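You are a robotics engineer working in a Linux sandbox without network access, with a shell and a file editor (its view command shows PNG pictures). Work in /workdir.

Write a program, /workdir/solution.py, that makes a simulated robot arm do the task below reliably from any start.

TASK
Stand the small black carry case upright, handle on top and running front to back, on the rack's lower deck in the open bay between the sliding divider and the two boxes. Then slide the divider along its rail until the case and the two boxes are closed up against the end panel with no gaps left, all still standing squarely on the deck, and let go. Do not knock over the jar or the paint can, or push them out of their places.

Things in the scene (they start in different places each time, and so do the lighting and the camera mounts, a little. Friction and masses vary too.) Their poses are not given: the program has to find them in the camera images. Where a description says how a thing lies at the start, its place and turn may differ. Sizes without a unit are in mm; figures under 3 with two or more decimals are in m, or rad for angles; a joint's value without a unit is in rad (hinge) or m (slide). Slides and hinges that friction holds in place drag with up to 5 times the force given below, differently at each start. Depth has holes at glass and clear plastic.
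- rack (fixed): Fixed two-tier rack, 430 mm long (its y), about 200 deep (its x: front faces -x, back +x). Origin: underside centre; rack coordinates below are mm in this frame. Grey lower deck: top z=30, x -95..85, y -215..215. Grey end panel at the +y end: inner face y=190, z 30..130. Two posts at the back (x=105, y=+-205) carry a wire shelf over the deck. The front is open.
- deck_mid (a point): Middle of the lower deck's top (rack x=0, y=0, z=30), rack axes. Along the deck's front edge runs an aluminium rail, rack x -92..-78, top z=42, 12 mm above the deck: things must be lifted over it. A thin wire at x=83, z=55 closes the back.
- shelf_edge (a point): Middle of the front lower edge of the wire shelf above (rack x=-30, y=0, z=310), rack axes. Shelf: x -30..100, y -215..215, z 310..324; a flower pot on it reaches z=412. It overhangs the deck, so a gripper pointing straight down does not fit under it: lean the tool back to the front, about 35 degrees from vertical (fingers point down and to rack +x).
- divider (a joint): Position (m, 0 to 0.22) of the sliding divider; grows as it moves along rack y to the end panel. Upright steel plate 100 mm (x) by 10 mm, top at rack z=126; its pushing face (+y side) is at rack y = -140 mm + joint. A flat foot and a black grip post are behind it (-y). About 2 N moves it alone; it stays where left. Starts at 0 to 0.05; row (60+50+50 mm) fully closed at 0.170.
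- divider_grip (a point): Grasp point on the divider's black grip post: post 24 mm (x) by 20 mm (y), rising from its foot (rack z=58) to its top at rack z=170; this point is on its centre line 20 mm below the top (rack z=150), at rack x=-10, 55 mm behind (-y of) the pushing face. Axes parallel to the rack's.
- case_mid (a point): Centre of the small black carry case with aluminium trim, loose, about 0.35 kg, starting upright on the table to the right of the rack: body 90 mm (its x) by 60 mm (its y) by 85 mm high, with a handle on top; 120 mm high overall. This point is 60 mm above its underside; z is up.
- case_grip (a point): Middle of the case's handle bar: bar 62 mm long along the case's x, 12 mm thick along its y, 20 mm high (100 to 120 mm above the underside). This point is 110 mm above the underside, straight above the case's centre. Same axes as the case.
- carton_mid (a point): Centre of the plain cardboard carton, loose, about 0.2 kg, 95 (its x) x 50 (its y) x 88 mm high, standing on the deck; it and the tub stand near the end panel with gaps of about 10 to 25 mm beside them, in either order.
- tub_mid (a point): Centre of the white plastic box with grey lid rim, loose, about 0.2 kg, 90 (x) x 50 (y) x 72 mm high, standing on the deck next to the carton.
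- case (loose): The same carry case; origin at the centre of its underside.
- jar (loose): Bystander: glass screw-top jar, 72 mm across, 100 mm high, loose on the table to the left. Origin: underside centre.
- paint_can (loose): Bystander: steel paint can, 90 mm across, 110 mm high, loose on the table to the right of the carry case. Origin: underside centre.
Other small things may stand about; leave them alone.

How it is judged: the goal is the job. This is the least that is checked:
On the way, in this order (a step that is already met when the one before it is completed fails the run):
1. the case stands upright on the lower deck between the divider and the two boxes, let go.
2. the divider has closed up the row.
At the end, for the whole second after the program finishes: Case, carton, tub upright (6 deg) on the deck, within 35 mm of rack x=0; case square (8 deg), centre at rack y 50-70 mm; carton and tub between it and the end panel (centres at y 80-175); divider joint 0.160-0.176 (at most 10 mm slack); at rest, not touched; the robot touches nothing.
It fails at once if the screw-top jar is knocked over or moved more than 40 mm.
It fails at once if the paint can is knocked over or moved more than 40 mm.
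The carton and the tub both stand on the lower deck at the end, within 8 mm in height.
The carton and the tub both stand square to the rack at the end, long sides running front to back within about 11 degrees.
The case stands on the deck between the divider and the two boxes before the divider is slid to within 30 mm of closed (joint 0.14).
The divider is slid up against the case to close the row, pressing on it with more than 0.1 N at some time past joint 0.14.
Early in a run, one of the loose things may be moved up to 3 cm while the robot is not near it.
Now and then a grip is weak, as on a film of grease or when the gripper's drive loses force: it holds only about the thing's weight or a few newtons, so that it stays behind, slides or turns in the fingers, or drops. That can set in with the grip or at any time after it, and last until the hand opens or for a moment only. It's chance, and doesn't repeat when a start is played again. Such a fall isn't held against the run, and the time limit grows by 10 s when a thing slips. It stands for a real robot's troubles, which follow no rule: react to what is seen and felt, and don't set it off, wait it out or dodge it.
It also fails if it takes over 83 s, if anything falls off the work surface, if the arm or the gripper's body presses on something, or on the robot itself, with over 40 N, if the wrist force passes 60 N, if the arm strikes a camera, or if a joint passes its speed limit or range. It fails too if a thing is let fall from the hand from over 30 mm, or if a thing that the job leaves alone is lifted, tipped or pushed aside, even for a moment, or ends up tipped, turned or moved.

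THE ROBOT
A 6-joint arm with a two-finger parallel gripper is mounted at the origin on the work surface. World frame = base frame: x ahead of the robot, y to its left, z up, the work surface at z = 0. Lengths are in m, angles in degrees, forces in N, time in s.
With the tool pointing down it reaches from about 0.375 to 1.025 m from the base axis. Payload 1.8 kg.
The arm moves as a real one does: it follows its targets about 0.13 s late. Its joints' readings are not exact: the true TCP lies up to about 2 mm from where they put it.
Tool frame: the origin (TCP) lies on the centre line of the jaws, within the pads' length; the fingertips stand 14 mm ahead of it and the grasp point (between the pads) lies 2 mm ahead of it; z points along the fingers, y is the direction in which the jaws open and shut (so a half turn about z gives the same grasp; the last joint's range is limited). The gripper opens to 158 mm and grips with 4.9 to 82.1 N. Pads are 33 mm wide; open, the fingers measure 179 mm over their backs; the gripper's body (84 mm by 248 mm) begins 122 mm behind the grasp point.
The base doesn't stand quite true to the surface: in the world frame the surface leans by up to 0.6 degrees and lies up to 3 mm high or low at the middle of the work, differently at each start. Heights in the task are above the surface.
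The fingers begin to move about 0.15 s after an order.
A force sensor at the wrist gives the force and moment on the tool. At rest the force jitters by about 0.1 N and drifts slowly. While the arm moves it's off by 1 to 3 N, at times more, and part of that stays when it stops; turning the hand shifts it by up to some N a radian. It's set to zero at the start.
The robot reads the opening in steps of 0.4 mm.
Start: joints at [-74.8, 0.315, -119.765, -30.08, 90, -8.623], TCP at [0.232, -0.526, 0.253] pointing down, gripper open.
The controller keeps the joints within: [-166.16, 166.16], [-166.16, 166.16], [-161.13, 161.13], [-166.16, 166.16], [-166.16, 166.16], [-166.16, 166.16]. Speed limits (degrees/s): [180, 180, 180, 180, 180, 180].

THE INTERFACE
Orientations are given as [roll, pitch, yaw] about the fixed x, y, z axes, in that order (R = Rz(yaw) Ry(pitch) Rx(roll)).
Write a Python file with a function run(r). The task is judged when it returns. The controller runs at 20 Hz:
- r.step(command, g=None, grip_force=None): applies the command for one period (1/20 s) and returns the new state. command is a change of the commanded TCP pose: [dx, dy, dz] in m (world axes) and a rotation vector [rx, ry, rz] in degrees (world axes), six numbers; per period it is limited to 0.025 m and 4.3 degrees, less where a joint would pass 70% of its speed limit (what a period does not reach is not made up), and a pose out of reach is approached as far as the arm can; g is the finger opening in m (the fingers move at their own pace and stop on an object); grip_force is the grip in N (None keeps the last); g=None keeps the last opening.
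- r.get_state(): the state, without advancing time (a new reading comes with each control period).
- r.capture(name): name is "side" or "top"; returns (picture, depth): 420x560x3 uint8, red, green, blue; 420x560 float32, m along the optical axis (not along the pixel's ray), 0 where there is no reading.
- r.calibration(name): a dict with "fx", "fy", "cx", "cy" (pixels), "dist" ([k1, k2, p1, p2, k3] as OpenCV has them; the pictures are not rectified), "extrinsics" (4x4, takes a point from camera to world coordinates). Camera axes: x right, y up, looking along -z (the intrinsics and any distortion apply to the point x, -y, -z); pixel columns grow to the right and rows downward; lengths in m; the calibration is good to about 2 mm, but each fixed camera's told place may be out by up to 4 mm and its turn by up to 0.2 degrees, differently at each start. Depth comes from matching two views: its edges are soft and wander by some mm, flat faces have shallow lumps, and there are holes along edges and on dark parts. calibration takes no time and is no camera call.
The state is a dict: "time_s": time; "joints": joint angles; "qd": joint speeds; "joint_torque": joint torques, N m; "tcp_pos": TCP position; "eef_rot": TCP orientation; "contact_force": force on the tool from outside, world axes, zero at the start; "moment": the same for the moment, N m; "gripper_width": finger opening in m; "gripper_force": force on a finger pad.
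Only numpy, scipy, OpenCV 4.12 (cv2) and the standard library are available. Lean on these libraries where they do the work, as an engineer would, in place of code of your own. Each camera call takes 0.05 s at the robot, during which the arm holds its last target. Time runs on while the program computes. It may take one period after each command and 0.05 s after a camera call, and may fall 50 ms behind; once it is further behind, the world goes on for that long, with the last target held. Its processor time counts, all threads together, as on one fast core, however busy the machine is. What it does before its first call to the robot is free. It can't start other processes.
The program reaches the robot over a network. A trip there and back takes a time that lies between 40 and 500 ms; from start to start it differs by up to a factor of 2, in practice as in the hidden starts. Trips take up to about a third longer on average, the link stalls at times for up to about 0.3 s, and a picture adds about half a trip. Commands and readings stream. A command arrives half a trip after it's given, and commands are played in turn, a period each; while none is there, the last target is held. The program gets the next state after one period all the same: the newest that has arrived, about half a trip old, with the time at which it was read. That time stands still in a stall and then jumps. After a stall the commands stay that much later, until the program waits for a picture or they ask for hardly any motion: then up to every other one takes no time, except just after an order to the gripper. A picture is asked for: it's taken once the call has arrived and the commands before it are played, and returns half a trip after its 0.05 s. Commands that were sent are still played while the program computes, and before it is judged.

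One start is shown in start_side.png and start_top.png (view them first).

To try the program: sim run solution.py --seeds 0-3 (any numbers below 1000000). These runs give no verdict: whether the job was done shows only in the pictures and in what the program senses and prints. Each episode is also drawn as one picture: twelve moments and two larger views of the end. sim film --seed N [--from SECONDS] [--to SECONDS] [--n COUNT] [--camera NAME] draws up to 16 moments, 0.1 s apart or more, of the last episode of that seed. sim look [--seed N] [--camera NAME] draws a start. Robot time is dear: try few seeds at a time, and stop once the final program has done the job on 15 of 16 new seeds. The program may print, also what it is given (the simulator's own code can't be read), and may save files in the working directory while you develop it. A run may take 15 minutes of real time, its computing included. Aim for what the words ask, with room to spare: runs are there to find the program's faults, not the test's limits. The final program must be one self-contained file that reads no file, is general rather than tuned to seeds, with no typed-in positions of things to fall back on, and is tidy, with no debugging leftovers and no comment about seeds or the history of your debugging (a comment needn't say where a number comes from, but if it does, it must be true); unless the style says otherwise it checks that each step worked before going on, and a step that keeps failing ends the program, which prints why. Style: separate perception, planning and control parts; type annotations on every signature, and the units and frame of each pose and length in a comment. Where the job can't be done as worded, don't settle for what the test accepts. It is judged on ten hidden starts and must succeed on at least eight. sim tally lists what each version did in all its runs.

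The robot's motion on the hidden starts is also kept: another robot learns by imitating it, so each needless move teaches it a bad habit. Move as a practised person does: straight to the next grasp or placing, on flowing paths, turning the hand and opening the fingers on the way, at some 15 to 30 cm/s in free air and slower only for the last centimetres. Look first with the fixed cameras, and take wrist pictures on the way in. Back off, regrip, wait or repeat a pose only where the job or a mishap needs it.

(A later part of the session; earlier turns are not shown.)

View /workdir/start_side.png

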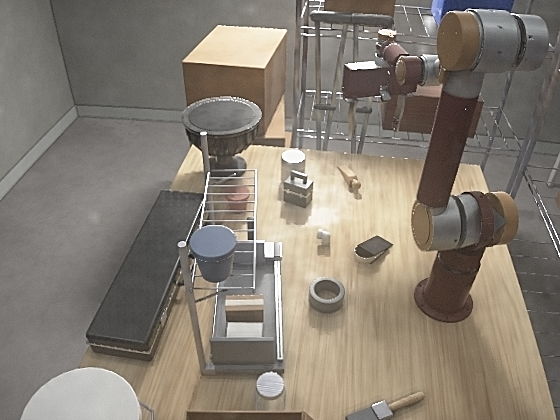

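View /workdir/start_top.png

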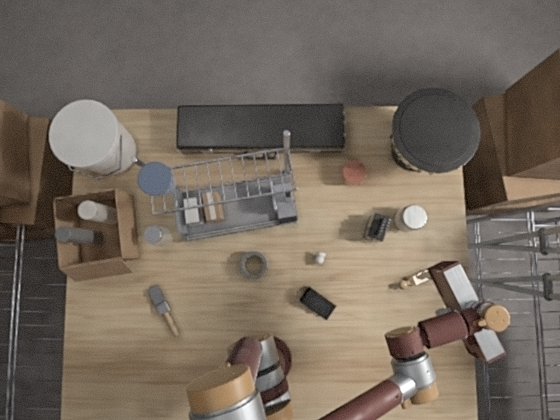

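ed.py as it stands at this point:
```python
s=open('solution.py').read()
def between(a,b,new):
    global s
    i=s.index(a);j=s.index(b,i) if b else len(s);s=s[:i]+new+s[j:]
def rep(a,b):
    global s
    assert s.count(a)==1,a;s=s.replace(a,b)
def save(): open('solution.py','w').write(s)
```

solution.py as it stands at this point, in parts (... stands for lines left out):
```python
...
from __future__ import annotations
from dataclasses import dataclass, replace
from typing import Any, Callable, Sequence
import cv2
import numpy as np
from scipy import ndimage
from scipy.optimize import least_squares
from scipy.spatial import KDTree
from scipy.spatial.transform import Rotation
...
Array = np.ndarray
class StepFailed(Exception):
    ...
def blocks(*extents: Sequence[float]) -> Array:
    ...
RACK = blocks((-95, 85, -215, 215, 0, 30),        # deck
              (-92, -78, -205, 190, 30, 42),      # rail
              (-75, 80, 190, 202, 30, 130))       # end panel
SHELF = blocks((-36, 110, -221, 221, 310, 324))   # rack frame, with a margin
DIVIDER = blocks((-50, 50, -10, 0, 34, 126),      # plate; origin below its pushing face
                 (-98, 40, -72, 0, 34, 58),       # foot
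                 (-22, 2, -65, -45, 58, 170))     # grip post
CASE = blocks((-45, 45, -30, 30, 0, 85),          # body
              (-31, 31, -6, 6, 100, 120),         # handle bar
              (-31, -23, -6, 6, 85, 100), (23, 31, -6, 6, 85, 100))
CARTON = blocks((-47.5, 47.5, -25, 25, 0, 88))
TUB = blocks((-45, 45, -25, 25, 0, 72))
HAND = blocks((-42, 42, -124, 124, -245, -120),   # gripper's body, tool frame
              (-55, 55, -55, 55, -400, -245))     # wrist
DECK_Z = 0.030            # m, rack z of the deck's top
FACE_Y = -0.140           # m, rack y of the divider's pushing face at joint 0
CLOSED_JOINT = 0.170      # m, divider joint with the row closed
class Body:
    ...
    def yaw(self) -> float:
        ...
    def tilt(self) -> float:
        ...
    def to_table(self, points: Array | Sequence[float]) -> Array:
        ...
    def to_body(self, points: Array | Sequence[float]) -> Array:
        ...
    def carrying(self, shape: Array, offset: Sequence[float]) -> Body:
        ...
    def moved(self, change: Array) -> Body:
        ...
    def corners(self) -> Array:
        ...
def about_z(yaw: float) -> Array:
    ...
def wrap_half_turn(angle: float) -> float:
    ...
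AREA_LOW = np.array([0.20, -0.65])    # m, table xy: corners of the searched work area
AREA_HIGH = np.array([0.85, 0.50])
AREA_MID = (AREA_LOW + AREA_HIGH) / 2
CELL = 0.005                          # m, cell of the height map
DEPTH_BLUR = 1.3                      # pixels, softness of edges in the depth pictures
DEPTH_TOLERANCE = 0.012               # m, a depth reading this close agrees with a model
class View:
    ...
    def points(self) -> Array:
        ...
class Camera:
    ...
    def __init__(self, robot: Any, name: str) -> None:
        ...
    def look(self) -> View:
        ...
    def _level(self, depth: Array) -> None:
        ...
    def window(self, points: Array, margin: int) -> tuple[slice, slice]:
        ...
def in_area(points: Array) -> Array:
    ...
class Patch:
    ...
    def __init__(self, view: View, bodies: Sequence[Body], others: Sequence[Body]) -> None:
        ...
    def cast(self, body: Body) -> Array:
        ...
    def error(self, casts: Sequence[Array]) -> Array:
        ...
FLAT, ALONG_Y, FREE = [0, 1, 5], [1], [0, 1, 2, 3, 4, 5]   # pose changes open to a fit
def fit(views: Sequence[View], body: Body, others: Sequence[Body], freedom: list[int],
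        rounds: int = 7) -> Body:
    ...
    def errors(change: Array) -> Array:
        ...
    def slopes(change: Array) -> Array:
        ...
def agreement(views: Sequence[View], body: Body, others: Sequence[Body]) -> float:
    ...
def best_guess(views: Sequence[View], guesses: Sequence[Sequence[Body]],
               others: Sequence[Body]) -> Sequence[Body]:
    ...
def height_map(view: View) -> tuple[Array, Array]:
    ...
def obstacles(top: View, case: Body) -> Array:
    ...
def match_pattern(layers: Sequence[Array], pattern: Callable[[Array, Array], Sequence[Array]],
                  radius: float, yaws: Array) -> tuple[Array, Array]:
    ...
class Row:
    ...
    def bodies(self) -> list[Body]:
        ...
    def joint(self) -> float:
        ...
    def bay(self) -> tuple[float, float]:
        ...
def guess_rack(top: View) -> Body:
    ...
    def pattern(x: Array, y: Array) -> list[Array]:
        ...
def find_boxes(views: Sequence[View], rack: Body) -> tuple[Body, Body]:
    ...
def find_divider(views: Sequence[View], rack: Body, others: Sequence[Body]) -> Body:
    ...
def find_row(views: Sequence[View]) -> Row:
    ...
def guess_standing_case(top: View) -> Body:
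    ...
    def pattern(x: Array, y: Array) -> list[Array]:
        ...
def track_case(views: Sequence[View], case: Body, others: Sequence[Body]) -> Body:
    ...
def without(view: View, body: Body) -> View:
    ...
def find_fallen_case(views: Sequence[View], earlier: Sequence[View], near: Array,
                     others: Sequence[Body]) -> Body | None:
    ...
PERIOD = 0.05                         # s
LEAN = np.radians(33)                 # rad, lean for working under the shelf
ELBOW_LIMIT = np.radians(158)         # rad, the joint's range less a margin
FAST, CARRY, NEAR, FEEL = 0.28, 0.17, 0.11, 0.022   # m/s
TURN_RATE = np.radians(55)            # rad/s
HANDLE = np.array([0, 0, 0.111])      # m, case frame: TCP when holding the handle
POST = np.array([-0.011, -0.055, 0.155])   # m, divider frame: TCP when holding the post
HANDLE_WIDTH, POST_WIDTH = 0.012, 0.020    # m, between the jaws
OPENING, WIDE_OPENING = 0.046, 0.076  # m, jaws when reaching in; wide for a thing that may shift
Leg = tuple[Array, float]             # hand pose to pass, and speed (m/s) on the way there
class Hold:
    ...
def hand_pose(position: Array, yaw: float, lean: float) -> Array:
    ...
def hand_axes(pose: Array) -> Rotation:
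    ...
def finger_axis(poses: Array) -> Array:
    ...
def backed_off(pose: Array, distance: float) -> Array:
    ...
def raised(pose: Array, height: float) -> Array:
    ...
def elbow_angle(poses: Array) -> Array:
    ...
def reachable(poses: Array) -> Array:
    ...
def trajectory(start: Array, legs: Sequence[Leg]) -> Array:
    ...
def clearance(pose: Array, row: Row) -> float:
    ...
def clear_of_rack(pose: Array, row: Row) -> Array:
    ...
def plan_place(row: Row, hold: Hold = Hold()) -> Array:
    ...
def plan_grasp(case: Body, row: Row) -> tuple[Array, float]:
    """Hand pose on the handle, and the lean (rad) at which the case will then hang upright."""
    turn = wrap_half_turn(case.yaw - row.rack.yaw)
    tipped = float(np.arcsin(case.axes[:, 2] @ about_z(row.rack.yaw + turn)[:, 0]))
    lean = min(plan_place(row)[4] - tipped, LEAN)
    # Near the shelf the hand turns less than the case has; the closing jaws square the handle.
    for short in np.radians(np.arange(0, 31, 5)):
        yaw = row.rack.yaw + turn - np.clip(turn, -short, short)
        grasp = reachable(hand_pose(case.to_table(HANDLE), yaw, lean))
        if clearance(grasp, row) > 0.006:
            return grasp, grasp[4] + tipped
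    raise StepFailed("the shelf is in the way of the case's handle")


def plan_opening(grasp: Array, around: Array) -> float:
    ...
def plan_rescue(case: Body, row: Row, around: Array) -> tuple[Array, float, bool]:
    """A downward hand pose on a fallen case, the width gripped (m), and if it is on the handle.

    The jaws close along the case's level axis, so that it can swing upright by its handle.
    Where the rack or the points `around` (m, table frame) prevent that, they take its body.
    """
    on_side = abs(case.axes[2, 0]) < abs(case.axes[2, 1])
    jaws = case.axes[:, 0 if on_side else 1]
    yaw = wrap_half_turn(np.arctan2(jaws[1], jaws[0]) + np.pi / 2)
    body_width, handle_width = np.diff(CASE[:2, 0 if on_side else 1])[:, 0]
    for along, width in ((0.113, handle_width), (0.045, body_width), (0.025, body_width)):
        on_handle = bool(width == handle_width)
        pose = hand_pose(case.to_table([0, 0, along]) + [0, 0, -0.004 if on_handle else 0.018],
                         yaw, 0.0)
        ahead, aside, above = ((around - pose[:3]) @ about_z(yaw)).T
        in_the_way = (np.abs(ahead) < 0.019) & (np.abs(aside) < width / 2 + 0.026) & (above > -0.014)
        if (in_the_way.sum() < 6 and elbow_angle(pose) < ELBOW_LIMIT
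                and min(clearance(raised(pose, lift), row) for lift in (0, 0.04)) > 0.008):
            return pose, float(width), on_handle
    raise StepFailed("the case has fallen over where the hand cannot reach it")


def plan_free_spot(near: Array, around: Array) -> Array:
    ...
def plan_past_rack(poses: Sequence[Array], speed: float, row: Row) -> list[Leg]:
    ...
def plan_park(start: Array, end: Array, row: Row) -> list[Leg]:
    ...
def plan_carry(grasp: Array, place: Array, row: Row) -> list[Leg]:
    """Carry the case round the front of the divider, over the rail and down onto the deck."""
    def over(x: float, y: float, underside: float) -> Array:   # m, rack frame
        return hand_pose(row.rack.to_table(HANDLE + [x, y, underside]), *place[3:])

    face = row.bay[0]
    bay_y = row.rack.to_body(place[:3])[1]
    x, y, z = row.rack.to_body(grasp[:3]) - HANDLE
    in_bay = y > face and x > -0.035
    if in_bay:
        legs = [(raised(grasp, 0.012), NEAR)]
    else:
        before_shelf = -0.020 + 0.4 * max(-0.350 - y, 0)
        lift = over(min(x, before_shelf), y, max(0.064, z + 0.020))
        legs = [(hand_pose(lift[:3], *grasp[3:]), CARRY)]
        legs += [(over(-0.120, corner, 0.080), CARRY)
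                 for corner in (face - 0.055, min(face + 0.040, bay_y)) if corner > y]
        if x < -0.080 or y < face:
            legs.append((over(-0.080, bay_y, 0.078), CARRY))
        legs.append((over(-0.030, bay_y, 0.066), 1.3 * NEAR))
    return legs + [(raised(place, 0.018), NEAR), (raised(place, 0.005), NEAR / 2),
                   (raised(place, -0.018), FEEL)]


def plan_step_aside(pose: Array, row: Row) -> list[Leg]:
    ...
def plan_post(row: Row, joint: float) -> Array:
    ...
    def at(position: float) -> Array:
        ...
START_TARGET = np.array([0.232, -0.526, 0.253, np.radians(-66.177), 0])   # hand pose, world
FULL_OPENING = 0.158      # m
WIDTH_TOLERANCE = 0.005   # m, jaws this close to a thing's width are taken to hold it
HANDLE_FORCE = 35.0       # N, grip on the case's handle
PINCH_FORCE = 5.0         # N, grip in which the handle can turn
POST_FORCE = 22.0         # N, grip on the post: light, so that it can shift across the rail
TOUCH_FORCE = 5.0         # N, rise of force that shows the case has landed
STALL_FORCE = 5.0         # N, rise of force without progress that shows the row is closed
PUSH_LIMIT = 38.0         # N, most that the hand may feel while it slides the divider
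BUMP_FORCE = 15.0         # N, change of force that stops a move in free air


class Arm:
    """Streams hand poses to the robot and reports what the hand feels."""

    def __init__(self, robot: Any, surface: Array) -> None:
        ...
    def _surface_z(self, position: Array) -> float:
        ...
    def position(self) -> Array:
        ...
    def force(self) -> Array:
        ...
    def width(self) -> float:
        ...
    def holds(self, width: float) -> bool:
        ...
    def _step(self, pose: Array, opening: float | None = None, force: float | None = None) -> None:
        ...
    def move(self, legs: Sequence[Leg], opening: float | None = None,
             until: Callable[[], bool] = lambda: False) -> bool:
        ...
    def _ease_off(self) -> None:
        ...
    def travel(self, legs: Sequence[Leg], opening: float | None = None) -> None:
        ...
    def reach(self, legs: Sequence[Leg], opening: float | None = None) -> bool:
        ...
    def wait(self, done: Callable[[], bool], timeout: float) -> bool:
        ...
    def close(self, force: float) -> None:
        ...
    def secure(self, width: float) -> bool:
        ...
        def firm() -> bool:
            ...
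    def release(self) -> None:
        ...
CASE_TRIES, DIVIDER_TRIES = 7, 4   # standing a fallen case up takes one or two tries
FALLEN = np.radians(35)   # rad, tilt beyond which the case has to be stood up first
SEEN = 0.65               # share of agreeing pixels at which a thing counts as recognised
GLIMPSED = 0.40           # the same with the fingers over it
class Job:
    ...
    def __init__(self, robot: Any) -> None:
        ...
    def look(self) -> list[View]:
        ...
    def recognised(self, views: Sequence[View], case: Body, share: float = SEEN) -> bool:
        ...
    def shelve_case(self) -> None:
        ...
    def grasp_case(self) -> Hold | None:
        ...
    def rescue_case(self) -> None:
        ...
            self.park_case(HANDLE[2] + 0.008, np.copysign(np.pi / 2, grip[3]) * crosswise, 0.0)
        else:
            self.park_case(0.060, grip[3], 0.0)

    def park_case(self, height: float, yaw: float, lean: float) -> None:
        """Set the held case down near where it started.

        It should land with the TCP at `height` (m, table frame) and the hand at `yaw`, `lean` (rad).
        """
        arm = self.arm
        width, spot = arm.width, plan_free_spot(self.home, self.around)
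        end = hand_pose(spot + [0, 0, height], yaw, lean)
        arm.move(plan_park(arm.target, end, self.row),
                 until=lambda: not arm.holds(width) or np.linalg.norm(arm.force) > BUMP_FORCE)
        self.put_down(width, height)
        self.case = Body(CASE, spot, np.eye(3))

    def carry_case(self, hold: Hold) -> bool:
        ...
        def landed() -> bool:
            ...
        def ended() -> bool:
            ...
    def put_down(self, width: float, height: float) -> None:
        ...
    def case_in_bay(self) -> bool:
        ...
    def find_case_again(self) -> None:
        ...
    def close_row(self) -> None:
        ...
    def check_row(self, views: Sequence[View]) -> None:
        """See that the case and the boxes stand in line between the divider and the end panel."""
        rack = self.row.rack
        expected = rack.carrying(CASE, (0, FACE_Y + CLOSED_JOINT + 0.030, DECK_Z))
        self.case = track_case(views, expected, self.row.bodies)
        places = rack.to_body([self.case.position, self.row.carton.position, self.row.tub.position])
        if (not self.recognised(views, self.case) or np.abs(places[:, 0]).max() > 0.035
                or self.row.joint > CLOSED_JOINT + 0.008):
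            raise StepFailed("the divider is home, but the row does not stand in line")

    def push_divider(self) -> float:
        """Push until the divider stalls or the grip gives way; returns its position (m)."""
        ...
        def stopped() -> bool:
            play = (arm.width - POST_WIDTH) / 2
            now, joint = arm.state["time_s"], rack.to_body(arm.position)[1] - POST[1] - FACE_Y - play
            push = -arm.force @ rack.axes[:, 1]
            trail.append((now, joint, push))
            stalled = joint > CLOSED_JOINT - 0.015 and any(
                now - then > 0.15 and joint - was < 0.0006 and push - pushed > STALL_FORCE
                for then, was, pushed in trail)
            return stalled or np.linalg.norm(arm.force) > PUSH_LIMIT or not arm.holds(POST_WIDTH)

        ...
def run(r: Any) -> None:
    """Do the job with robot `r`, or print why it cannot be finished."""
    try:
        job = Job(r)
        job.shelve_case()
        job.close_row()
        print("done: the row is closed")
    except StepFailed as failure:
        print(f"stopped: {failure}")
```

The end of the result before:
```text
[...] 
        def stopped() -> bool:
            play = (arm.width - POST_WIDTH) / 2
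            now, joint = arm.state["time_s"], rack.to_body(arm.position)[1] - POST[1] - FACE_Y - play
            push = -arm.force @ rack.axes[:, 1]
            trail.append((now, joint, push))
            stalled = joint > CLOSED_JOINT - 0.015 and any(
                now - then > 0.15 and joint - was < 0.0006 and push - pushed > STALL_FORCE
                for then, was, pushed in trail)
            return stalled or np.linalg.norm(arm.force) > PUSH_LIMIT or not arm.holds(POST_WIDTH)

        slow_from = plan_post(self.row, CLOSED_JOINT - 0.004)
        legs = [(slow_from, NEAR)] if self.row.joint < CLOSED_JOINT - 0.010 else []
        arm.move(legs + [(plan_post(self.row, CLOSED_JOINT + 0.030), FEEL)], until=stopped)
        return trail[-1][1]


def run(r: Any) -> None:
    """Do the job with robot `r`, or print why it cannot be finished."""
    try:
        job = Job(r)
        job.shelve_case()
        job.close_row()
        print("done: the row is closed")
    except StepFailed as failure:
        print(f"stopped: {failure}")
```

```bash
cd /workdir; cat > edit7.py <<'E'
from ed import *
rep('''    return legs + [(raised(place, 0.018), NEAR), (raised(place, 0.005), NEAR / 2),''','''    # Slow down early: a case that has slid in the fingers lands sooner.
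    return legs + [(raised(place, 0.018), 0.8 * NEAR), (raised(place, 0.005), 0.4 * NEAR),''')
rep('''            raise StepFailed("the divider is home, but the row does not stand in line")
''','''            raise StepFailed("the divider is home, but the row does not stand in line")
        print(f"done: divider at {self.row.joint:.3f} m, "
              f"case at rack x {places[0, 0]:.3f} m, y {places[0, 1]:.3f} m")
''')
rep('''        print("done: the row is closed")\n''','')
rep('''            now, joint = arm.state["time_s"], rack.to_body(arm.position)[1] - POST[1] - FACE_Y - play
            push = -arm.force @ rack.axes[:, 1]
''','''            joint = rack.to_body(arm.position)[1] - POST[1] - FACE_Y - play
            now, push = arm.state["time_s"], -arm.force @ rack.axes[:, 1]
''')
rep('''        in_the_way = (np.abs(ahead) < 0.019) & (np.abs(aside) < width / 2 + 0.026) & (above > -0.014)
        if (in_the_way.sum() < 6''','''        swept = (np.abs(ahead) < 0.019) & (np.abs(aside) < width / 2 + 0.026) & (above > -0.014)
        if (swept.sum() < 6''')
rep("It should land with the TCP at","It lands with the TCP near")
rep("# N, change of force that stops a move in free air","# N, change of force that stops a carry")
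rep("Hand pose on the handle, and the lean (rad) at which","Hand pose on the handle, and the lean (rad) at which")
save()
E
python3 edit7.py; awk 'length>100' solution.py; python3 - <<'E'
import ast,re
s=open('/workdir/solution.py').read();t=ast.parse(s)
for n in ast.walk(t):
    if isinstance(n,ast.FunctionDef):
        if n.returns is None or any(a.annotation is None and a.arg!='self' for a in n.args.args):print('ann',n.name)
for w in set(re.findall(r'\b[A-Z_]{3,}\b',s))|set(re.findall(r'def (\w+)',s)):
    if len(re.findall(r'\b'+w+r'\b',s))<2:print('once',w)
E
sim run solution.py --seeds 100-107
```

```text
once BORDER_CONSTANT
once run
seed 100: ran (18.84 s, 0.22 s of it while the program computed)
  peaks (forces smoothed over 0.04 s; joint_speed as a share of its limit): {'wrist_N': 23.16, 'joint_speed': 0.52}
  printed:
    done: divider at 0.170 m, case at rack x -0.000 m, y 0.060 m
seed 101: ran (18.16 s, 0.3 s of it while the program computed)
  peaks (forces smoothed over 0.04 s; joint_speed as a share of its limit): {'wrist_N': 21.8, 'joint_speed': 0.29}
  printed:
    done: divider at 0.170 m, case at rack x 0.000 m, y 0.060 m
seed 102: ran (18.2 s, 0.28 s of it while the program computed)
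  peaks (forces smoothed over 0.04 s; joint_speed as a share of its limit): {'wrist_N': 20.82, 'joint_speed': 0.47}
  printed:
    done: divider at 0.172 m, case at rack x -0.001 m, y 0.061 m
seed 103: ran (17.45 s, 0.28 s of it while the program computed)
  peaks (forces smoothed over 0.04 s; joint_speed as a share of its limit): {'wrist_N': 23.79, 'joint_speed': 0.5}
  printed:
    done: divider at 0.170 m, case at rack x 0.007 m, y 0.058 m
seed 104: ran (17.81 s, 0.38 s of it while the program computed)
  peaks (forces smoothed over 0.04 s; joint_speed as a share of its limit): {'wrist_N': 20.81, 'joint_speed': 0.49}
  printed:
    done: divider at 0.171 m, case at rack x 0.000 m, y 0.062 m
seed 105: ran (18.23 s, 0.36 s of it while the program computed)
  peaks (forces smoothed over 0.04 s; joint_speed as a share of its limit): {'wrist_N': 18.74, 'joint_speed': 0.25}
  printed:
    done: divider at 0.169 m, case at rack x 0.003 m, y 0.061 m
seed 106: ran (17.77 s, 0.28 s of it while the program computed)
  peaks (forces smoothed over 0.04 s; joint_speed as a share of its limit): {'wrist_N': 21.52, 'joint_speed': 0.26}
  printed:
    done: divider at 0.170 m, case at rack x -0.002 m, y 0.057 m
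seed 107: ran (16.87 s, 0.25 s of it while the program computed)
  peaks (forces smoothed over 0.04 s; joint_speed as a share of its limit): {'wrist_N': 24.74, 'joint_speed': 0.29}
  printed:
    done: divider at 0.170 m, case at rack x -0.006 m, y 0.062 m
seed 100 drawn, picture: /workdir/pics/film_41_100.png
seed 101 drawn, picture: /workdir/pics/film_41_101.png
seed 102 drawn, picture: /workdir/pics/film_41_102.png
seed 103 drawn, picture: /workdir/pics/film_41_103.png
seed 104 drawn, picture: /workdir/pics/film_41_104.png
seed 105 drawn, picture: /workdir/pics/film_41_105.png
seed 106 drawn, picture: /workdir/pics/film_41_106.png
seed 107 drawn, picture: /workdir/pics/film_41_107.png
8 run
```

```bash
cd /workdir; sim run solution.py --seeds 108-115 | grep -v drawn; python3 - <<'E'
import cv2,glob,numpy as np
T=[];U=[]
for s in range(100,116):
    im=cv2.imread(sorted(glob.glob(f'pics/film_*_{s}.png'))[-1])
    lab=lambda t:cv2.putText(t,str(s),(5,20),0,.7,(0,255,255),2)
    T.append(lab(cv2.resize(im[825:1025,130:480],None,fx=1.4,fy=1.4,interpolation=2)))
    U.append(lab(np.hstack([cv2.resize(im[70:225,85:205],(240,310),interpolation=2),im[815:1125,770:1010]])))
for n,X in(('o',T),('o2',U)):cv2.imwrite(f'pics/{n}.png',np.vstack([np.hstack(X[i:i+4]) for i in range(0,16,4)]))
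E
```

View /workdir/pics/o.png

View /workdir/pics/o2.png

```text
seed 108: ran (18.43 s, 0.36 s of it while the program computed)
  peaks (forces smoothed over 0.04 s; joint_speed as a share of its limit): {'wrist_N': 22.22, 'joint_speed': 0.45}
  printed:
    done: divider at 0.161 m, case at rack x 0.002 m, y 0.060 m
seed 109: ran (18.77 s, 0.3 s of it while the program computed)
  peaks (forces smoothed over 0.04 s; joint_speed as a share of its limit): {'wrist_N': 22.97, 'joint_speed': 0.5}
  printed:
    done: divider at 0.171 m, case at rack x -0.007 m, y 0.058 m
seed 110: ran (17.87 s, 0.35 s of it while the program computed)
  peaks (forces smoothed over 0.04 s; joint_speed as a share of its limit): {'wrist_N': 17.82, 'joint_speed': 0.38}
  printed:
    done: divider at 0.168 m, case at rack x 0.001 m, y 0.061 m
seed 111: ran (17.95 s, 0.33 s of it while the program computed)
  peaks (forces smoothed over 0.04 s; joint_speed as a share of its limit): {'wrist_N': 23.08, 'joint_speed': 0.47}
  printed:
    done: divider at 0.174 m, case at rack x -0.009 m, y 0.058 m
seed 112: ran (19.61 s, 0.4 s of it while the program computed)
  peaks (forces smoothed over 0.04 s; joint_speed as a share of its limit): {'wrist_N': 26.17, 'joint_speed': 0.5}
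  printed:
    done: divider at 0.171 m, case at rack x -0.001 m, y 0.060 m
seed 113: ran (17.2 s, 0.34 s of it while the program computed)
  peaks (forces smoothed over 0.04 s; joint_speed as a share of its limit): {'wrist_N': 20.79, 'joint_speed': 0.47}
  printed:
    done: divider at 0.173 m, case at rack x -0.000 m, y 0.061 m
seed 114: ran (17.75 s, 0.34 s of it while the program computed)
  peaks (forces smoothed over 0.04 s; joint_speed as a share of its limit): {'wrist_N': 22.62, 'joint_speed': 0.53}
  printed:
    done: divider at 0.172 m, case at rack x -0.004 m, y 0.058 m
seed 115: ran (18.22 s, 0.33 s of it while the program computed)
  peaks (forces smoothed over 0.04 s; joint_speed as a share of its limit): {'wrist_N': 20.91, 'joint_speed': 0.29}
  printed:
    done: divider at 0.171 m, case at rack x 0.002 m, y 0.063 m
8 run
```

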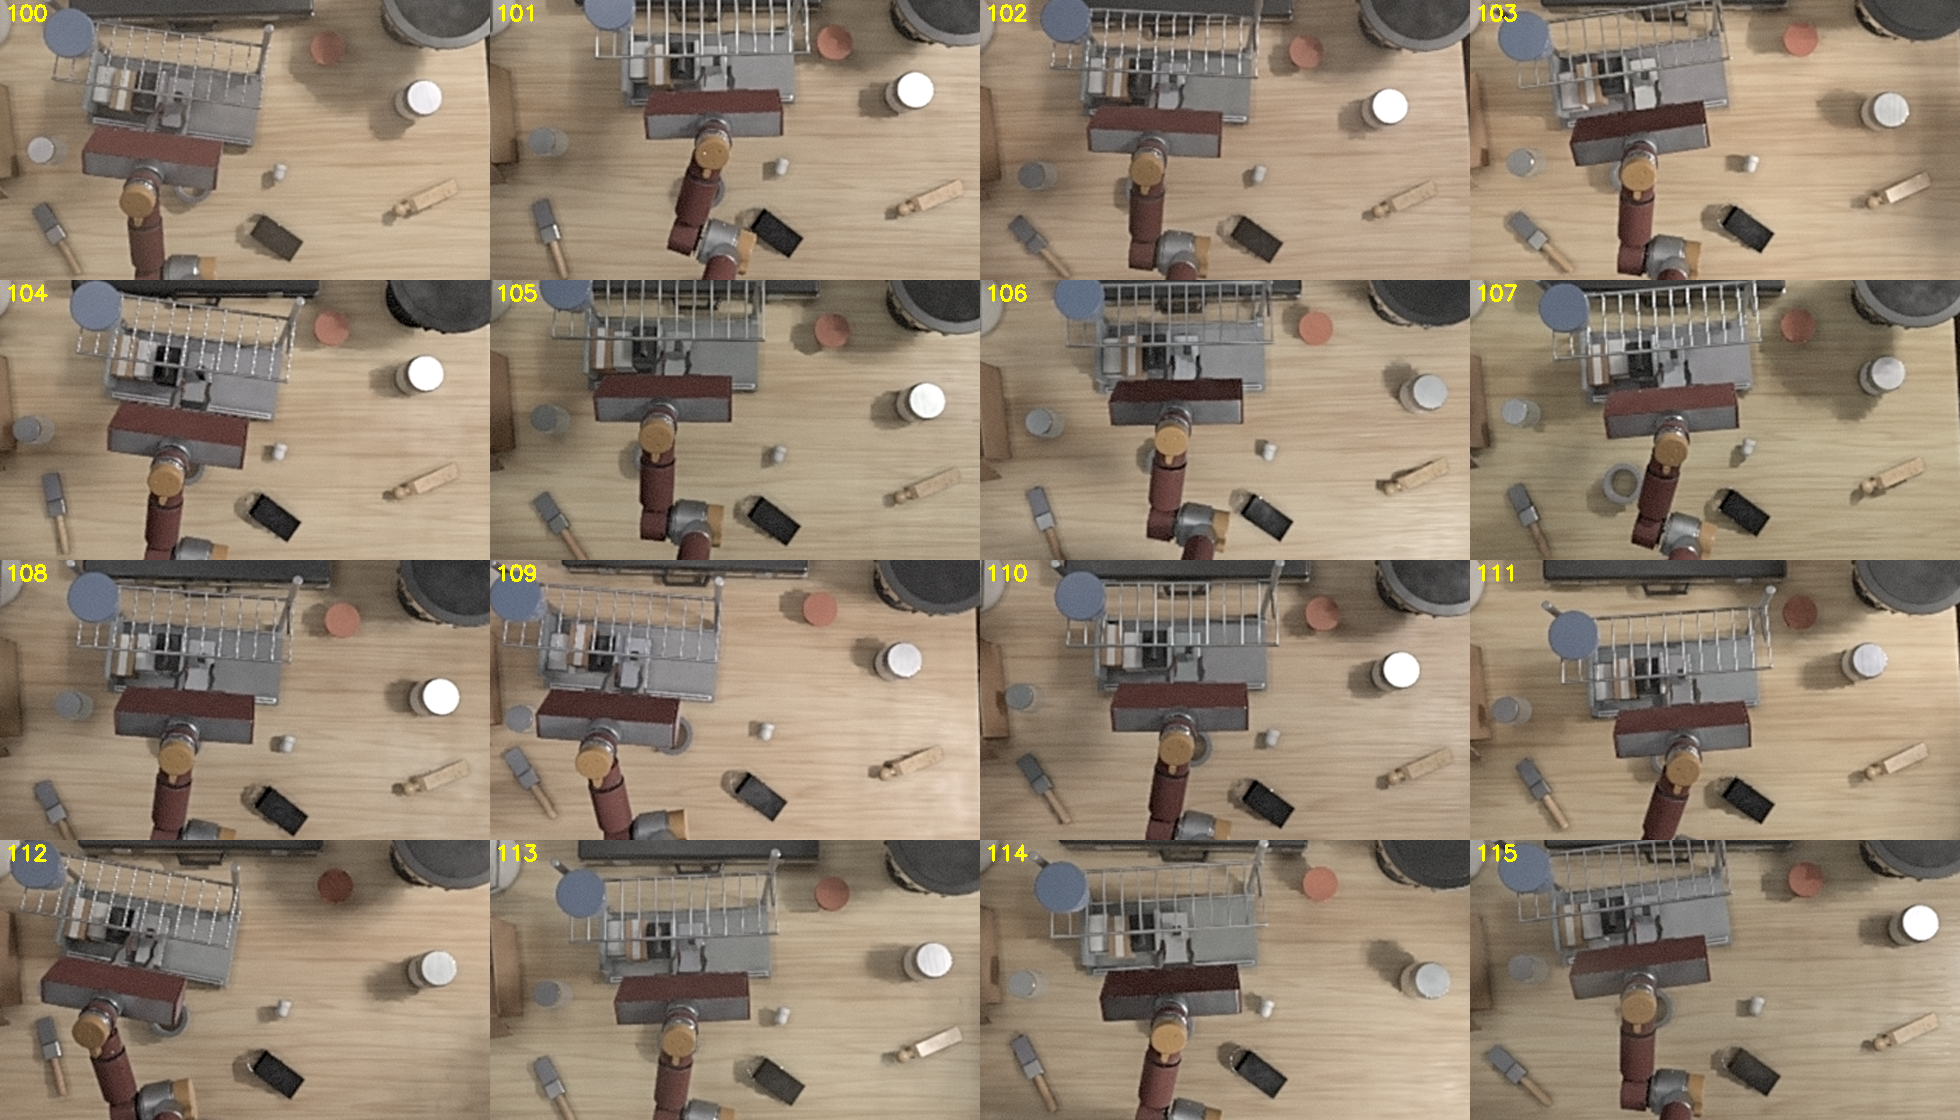

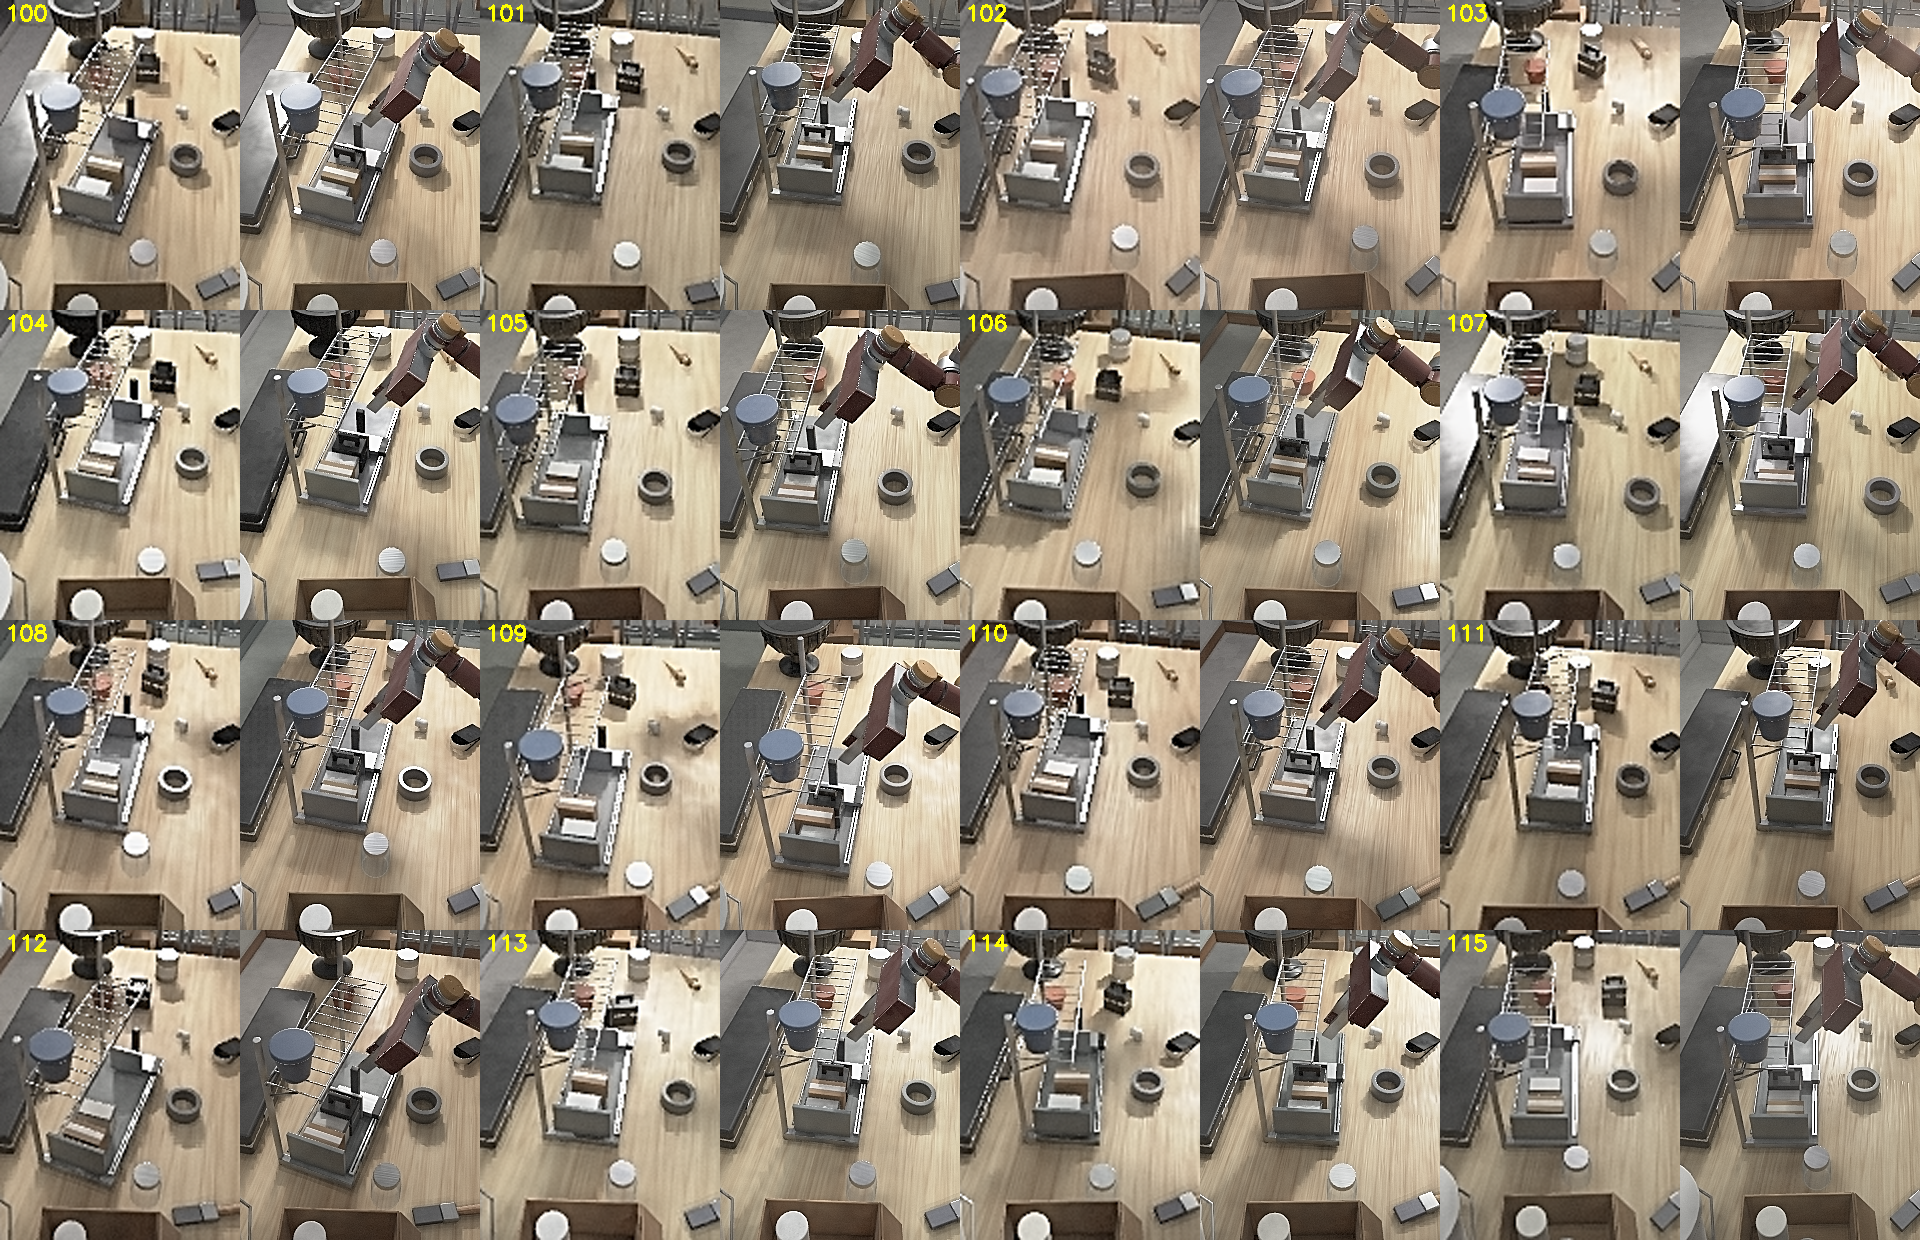

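```bash
cd /workdir; python3 - <<'E'
import cv2,glob,numpy as np
T=[cv2.resize(cv2.imread(sorted(glob.glob(f'pics/film_*_{s}.png'))[-1])[850:930,195:305],None,fx=7,fy=7,interpolation=2) for s in(108,104)]
cv2.imwrite('pics/o.png',np.hstack(T))
E
sim tally; grep -nE "DBG|seed|open\(|pickle" solution.py; wc -l solution.py
```

View /workdir/pics/o.png

```text
version 1, cap.py: 8 runs, on seeds 0-7; peak wrist force 3 N, highest fall 0 mm, largest shift of a thing to be left alone 0 mm
version 2, mv.py: 1 runs, on seeds 0; peak wrist force 3 N, highest fall 0 mm, largest shift of a thing to be left alone 0 mm
version 3, dev.py: 1 runs, on seeds 1; peak wrist force 64 N, highest fall 1 mm, largest shift of a thing to be left alone 0 mm
version 4, dev.py: 1 runs, on seeds 1; peak wrist force 20 N, highest fall 0 mm, largest shift of a thing to be left alone 0 mm
version 5, dev.py: 6 runs, on seeds 2-7; peak wrist force 29 N, highest fall 0 mm, largest shift of a thing to be left alone 0 mm
version 6, dev.py: 4 runs, on seeds 0-3; peak wrist force 3 N, highest fall 0 mm, largest shift of a thing to be left alone 0 mm
version 7, dev.py: 4 runs, on seeds 0-3; peak wrist force 21 N, highest fall 38 mm, largest shift of a thing to be left alone 20 mm
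version 8, dev.py: 1 runs, on seeds 0; peak wrist force 8 N, highest fall 44 mm, largest shift of a thing to be left alone 0 mm
version 9, dev.py: 2 runs, on seeds 0-1; peak wrist force 19 N, highest fall 47 mm, largest shift of a thing to be left alone 38 mm
version 10, dev.py: 3 runs, on seeds 0,3,7; peak wrist force 22 N, highest fall 38 mm, largest shift of a thing to be left alone 30 mm
version 11, dev.py: 2 runs, on seeds 6-7; peak wrist force 30 N, highest fall 0 mm, largest shift of a thing to be left alone 0 mm
version 12, solution.py as it stands: 16 runs, on seeds 100-115; peak wrist force 26 N, highest fall 0 mm, largest shift of a thing to be left alone 0 mm
1068 solution.py
```

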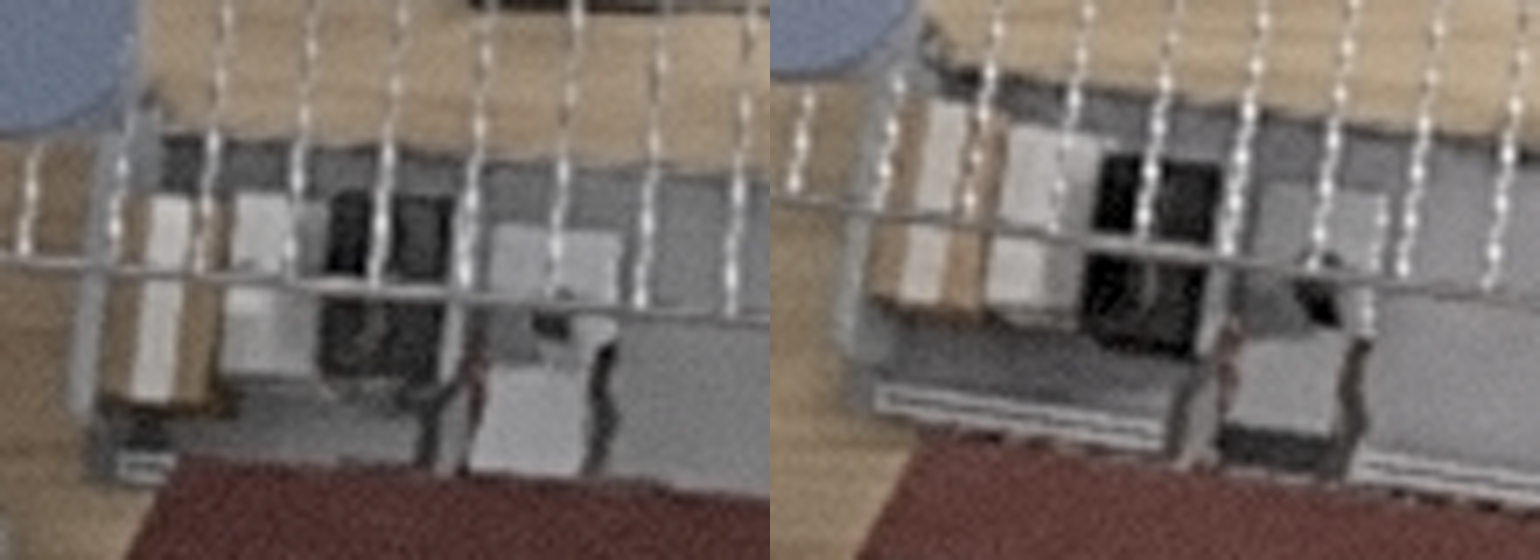

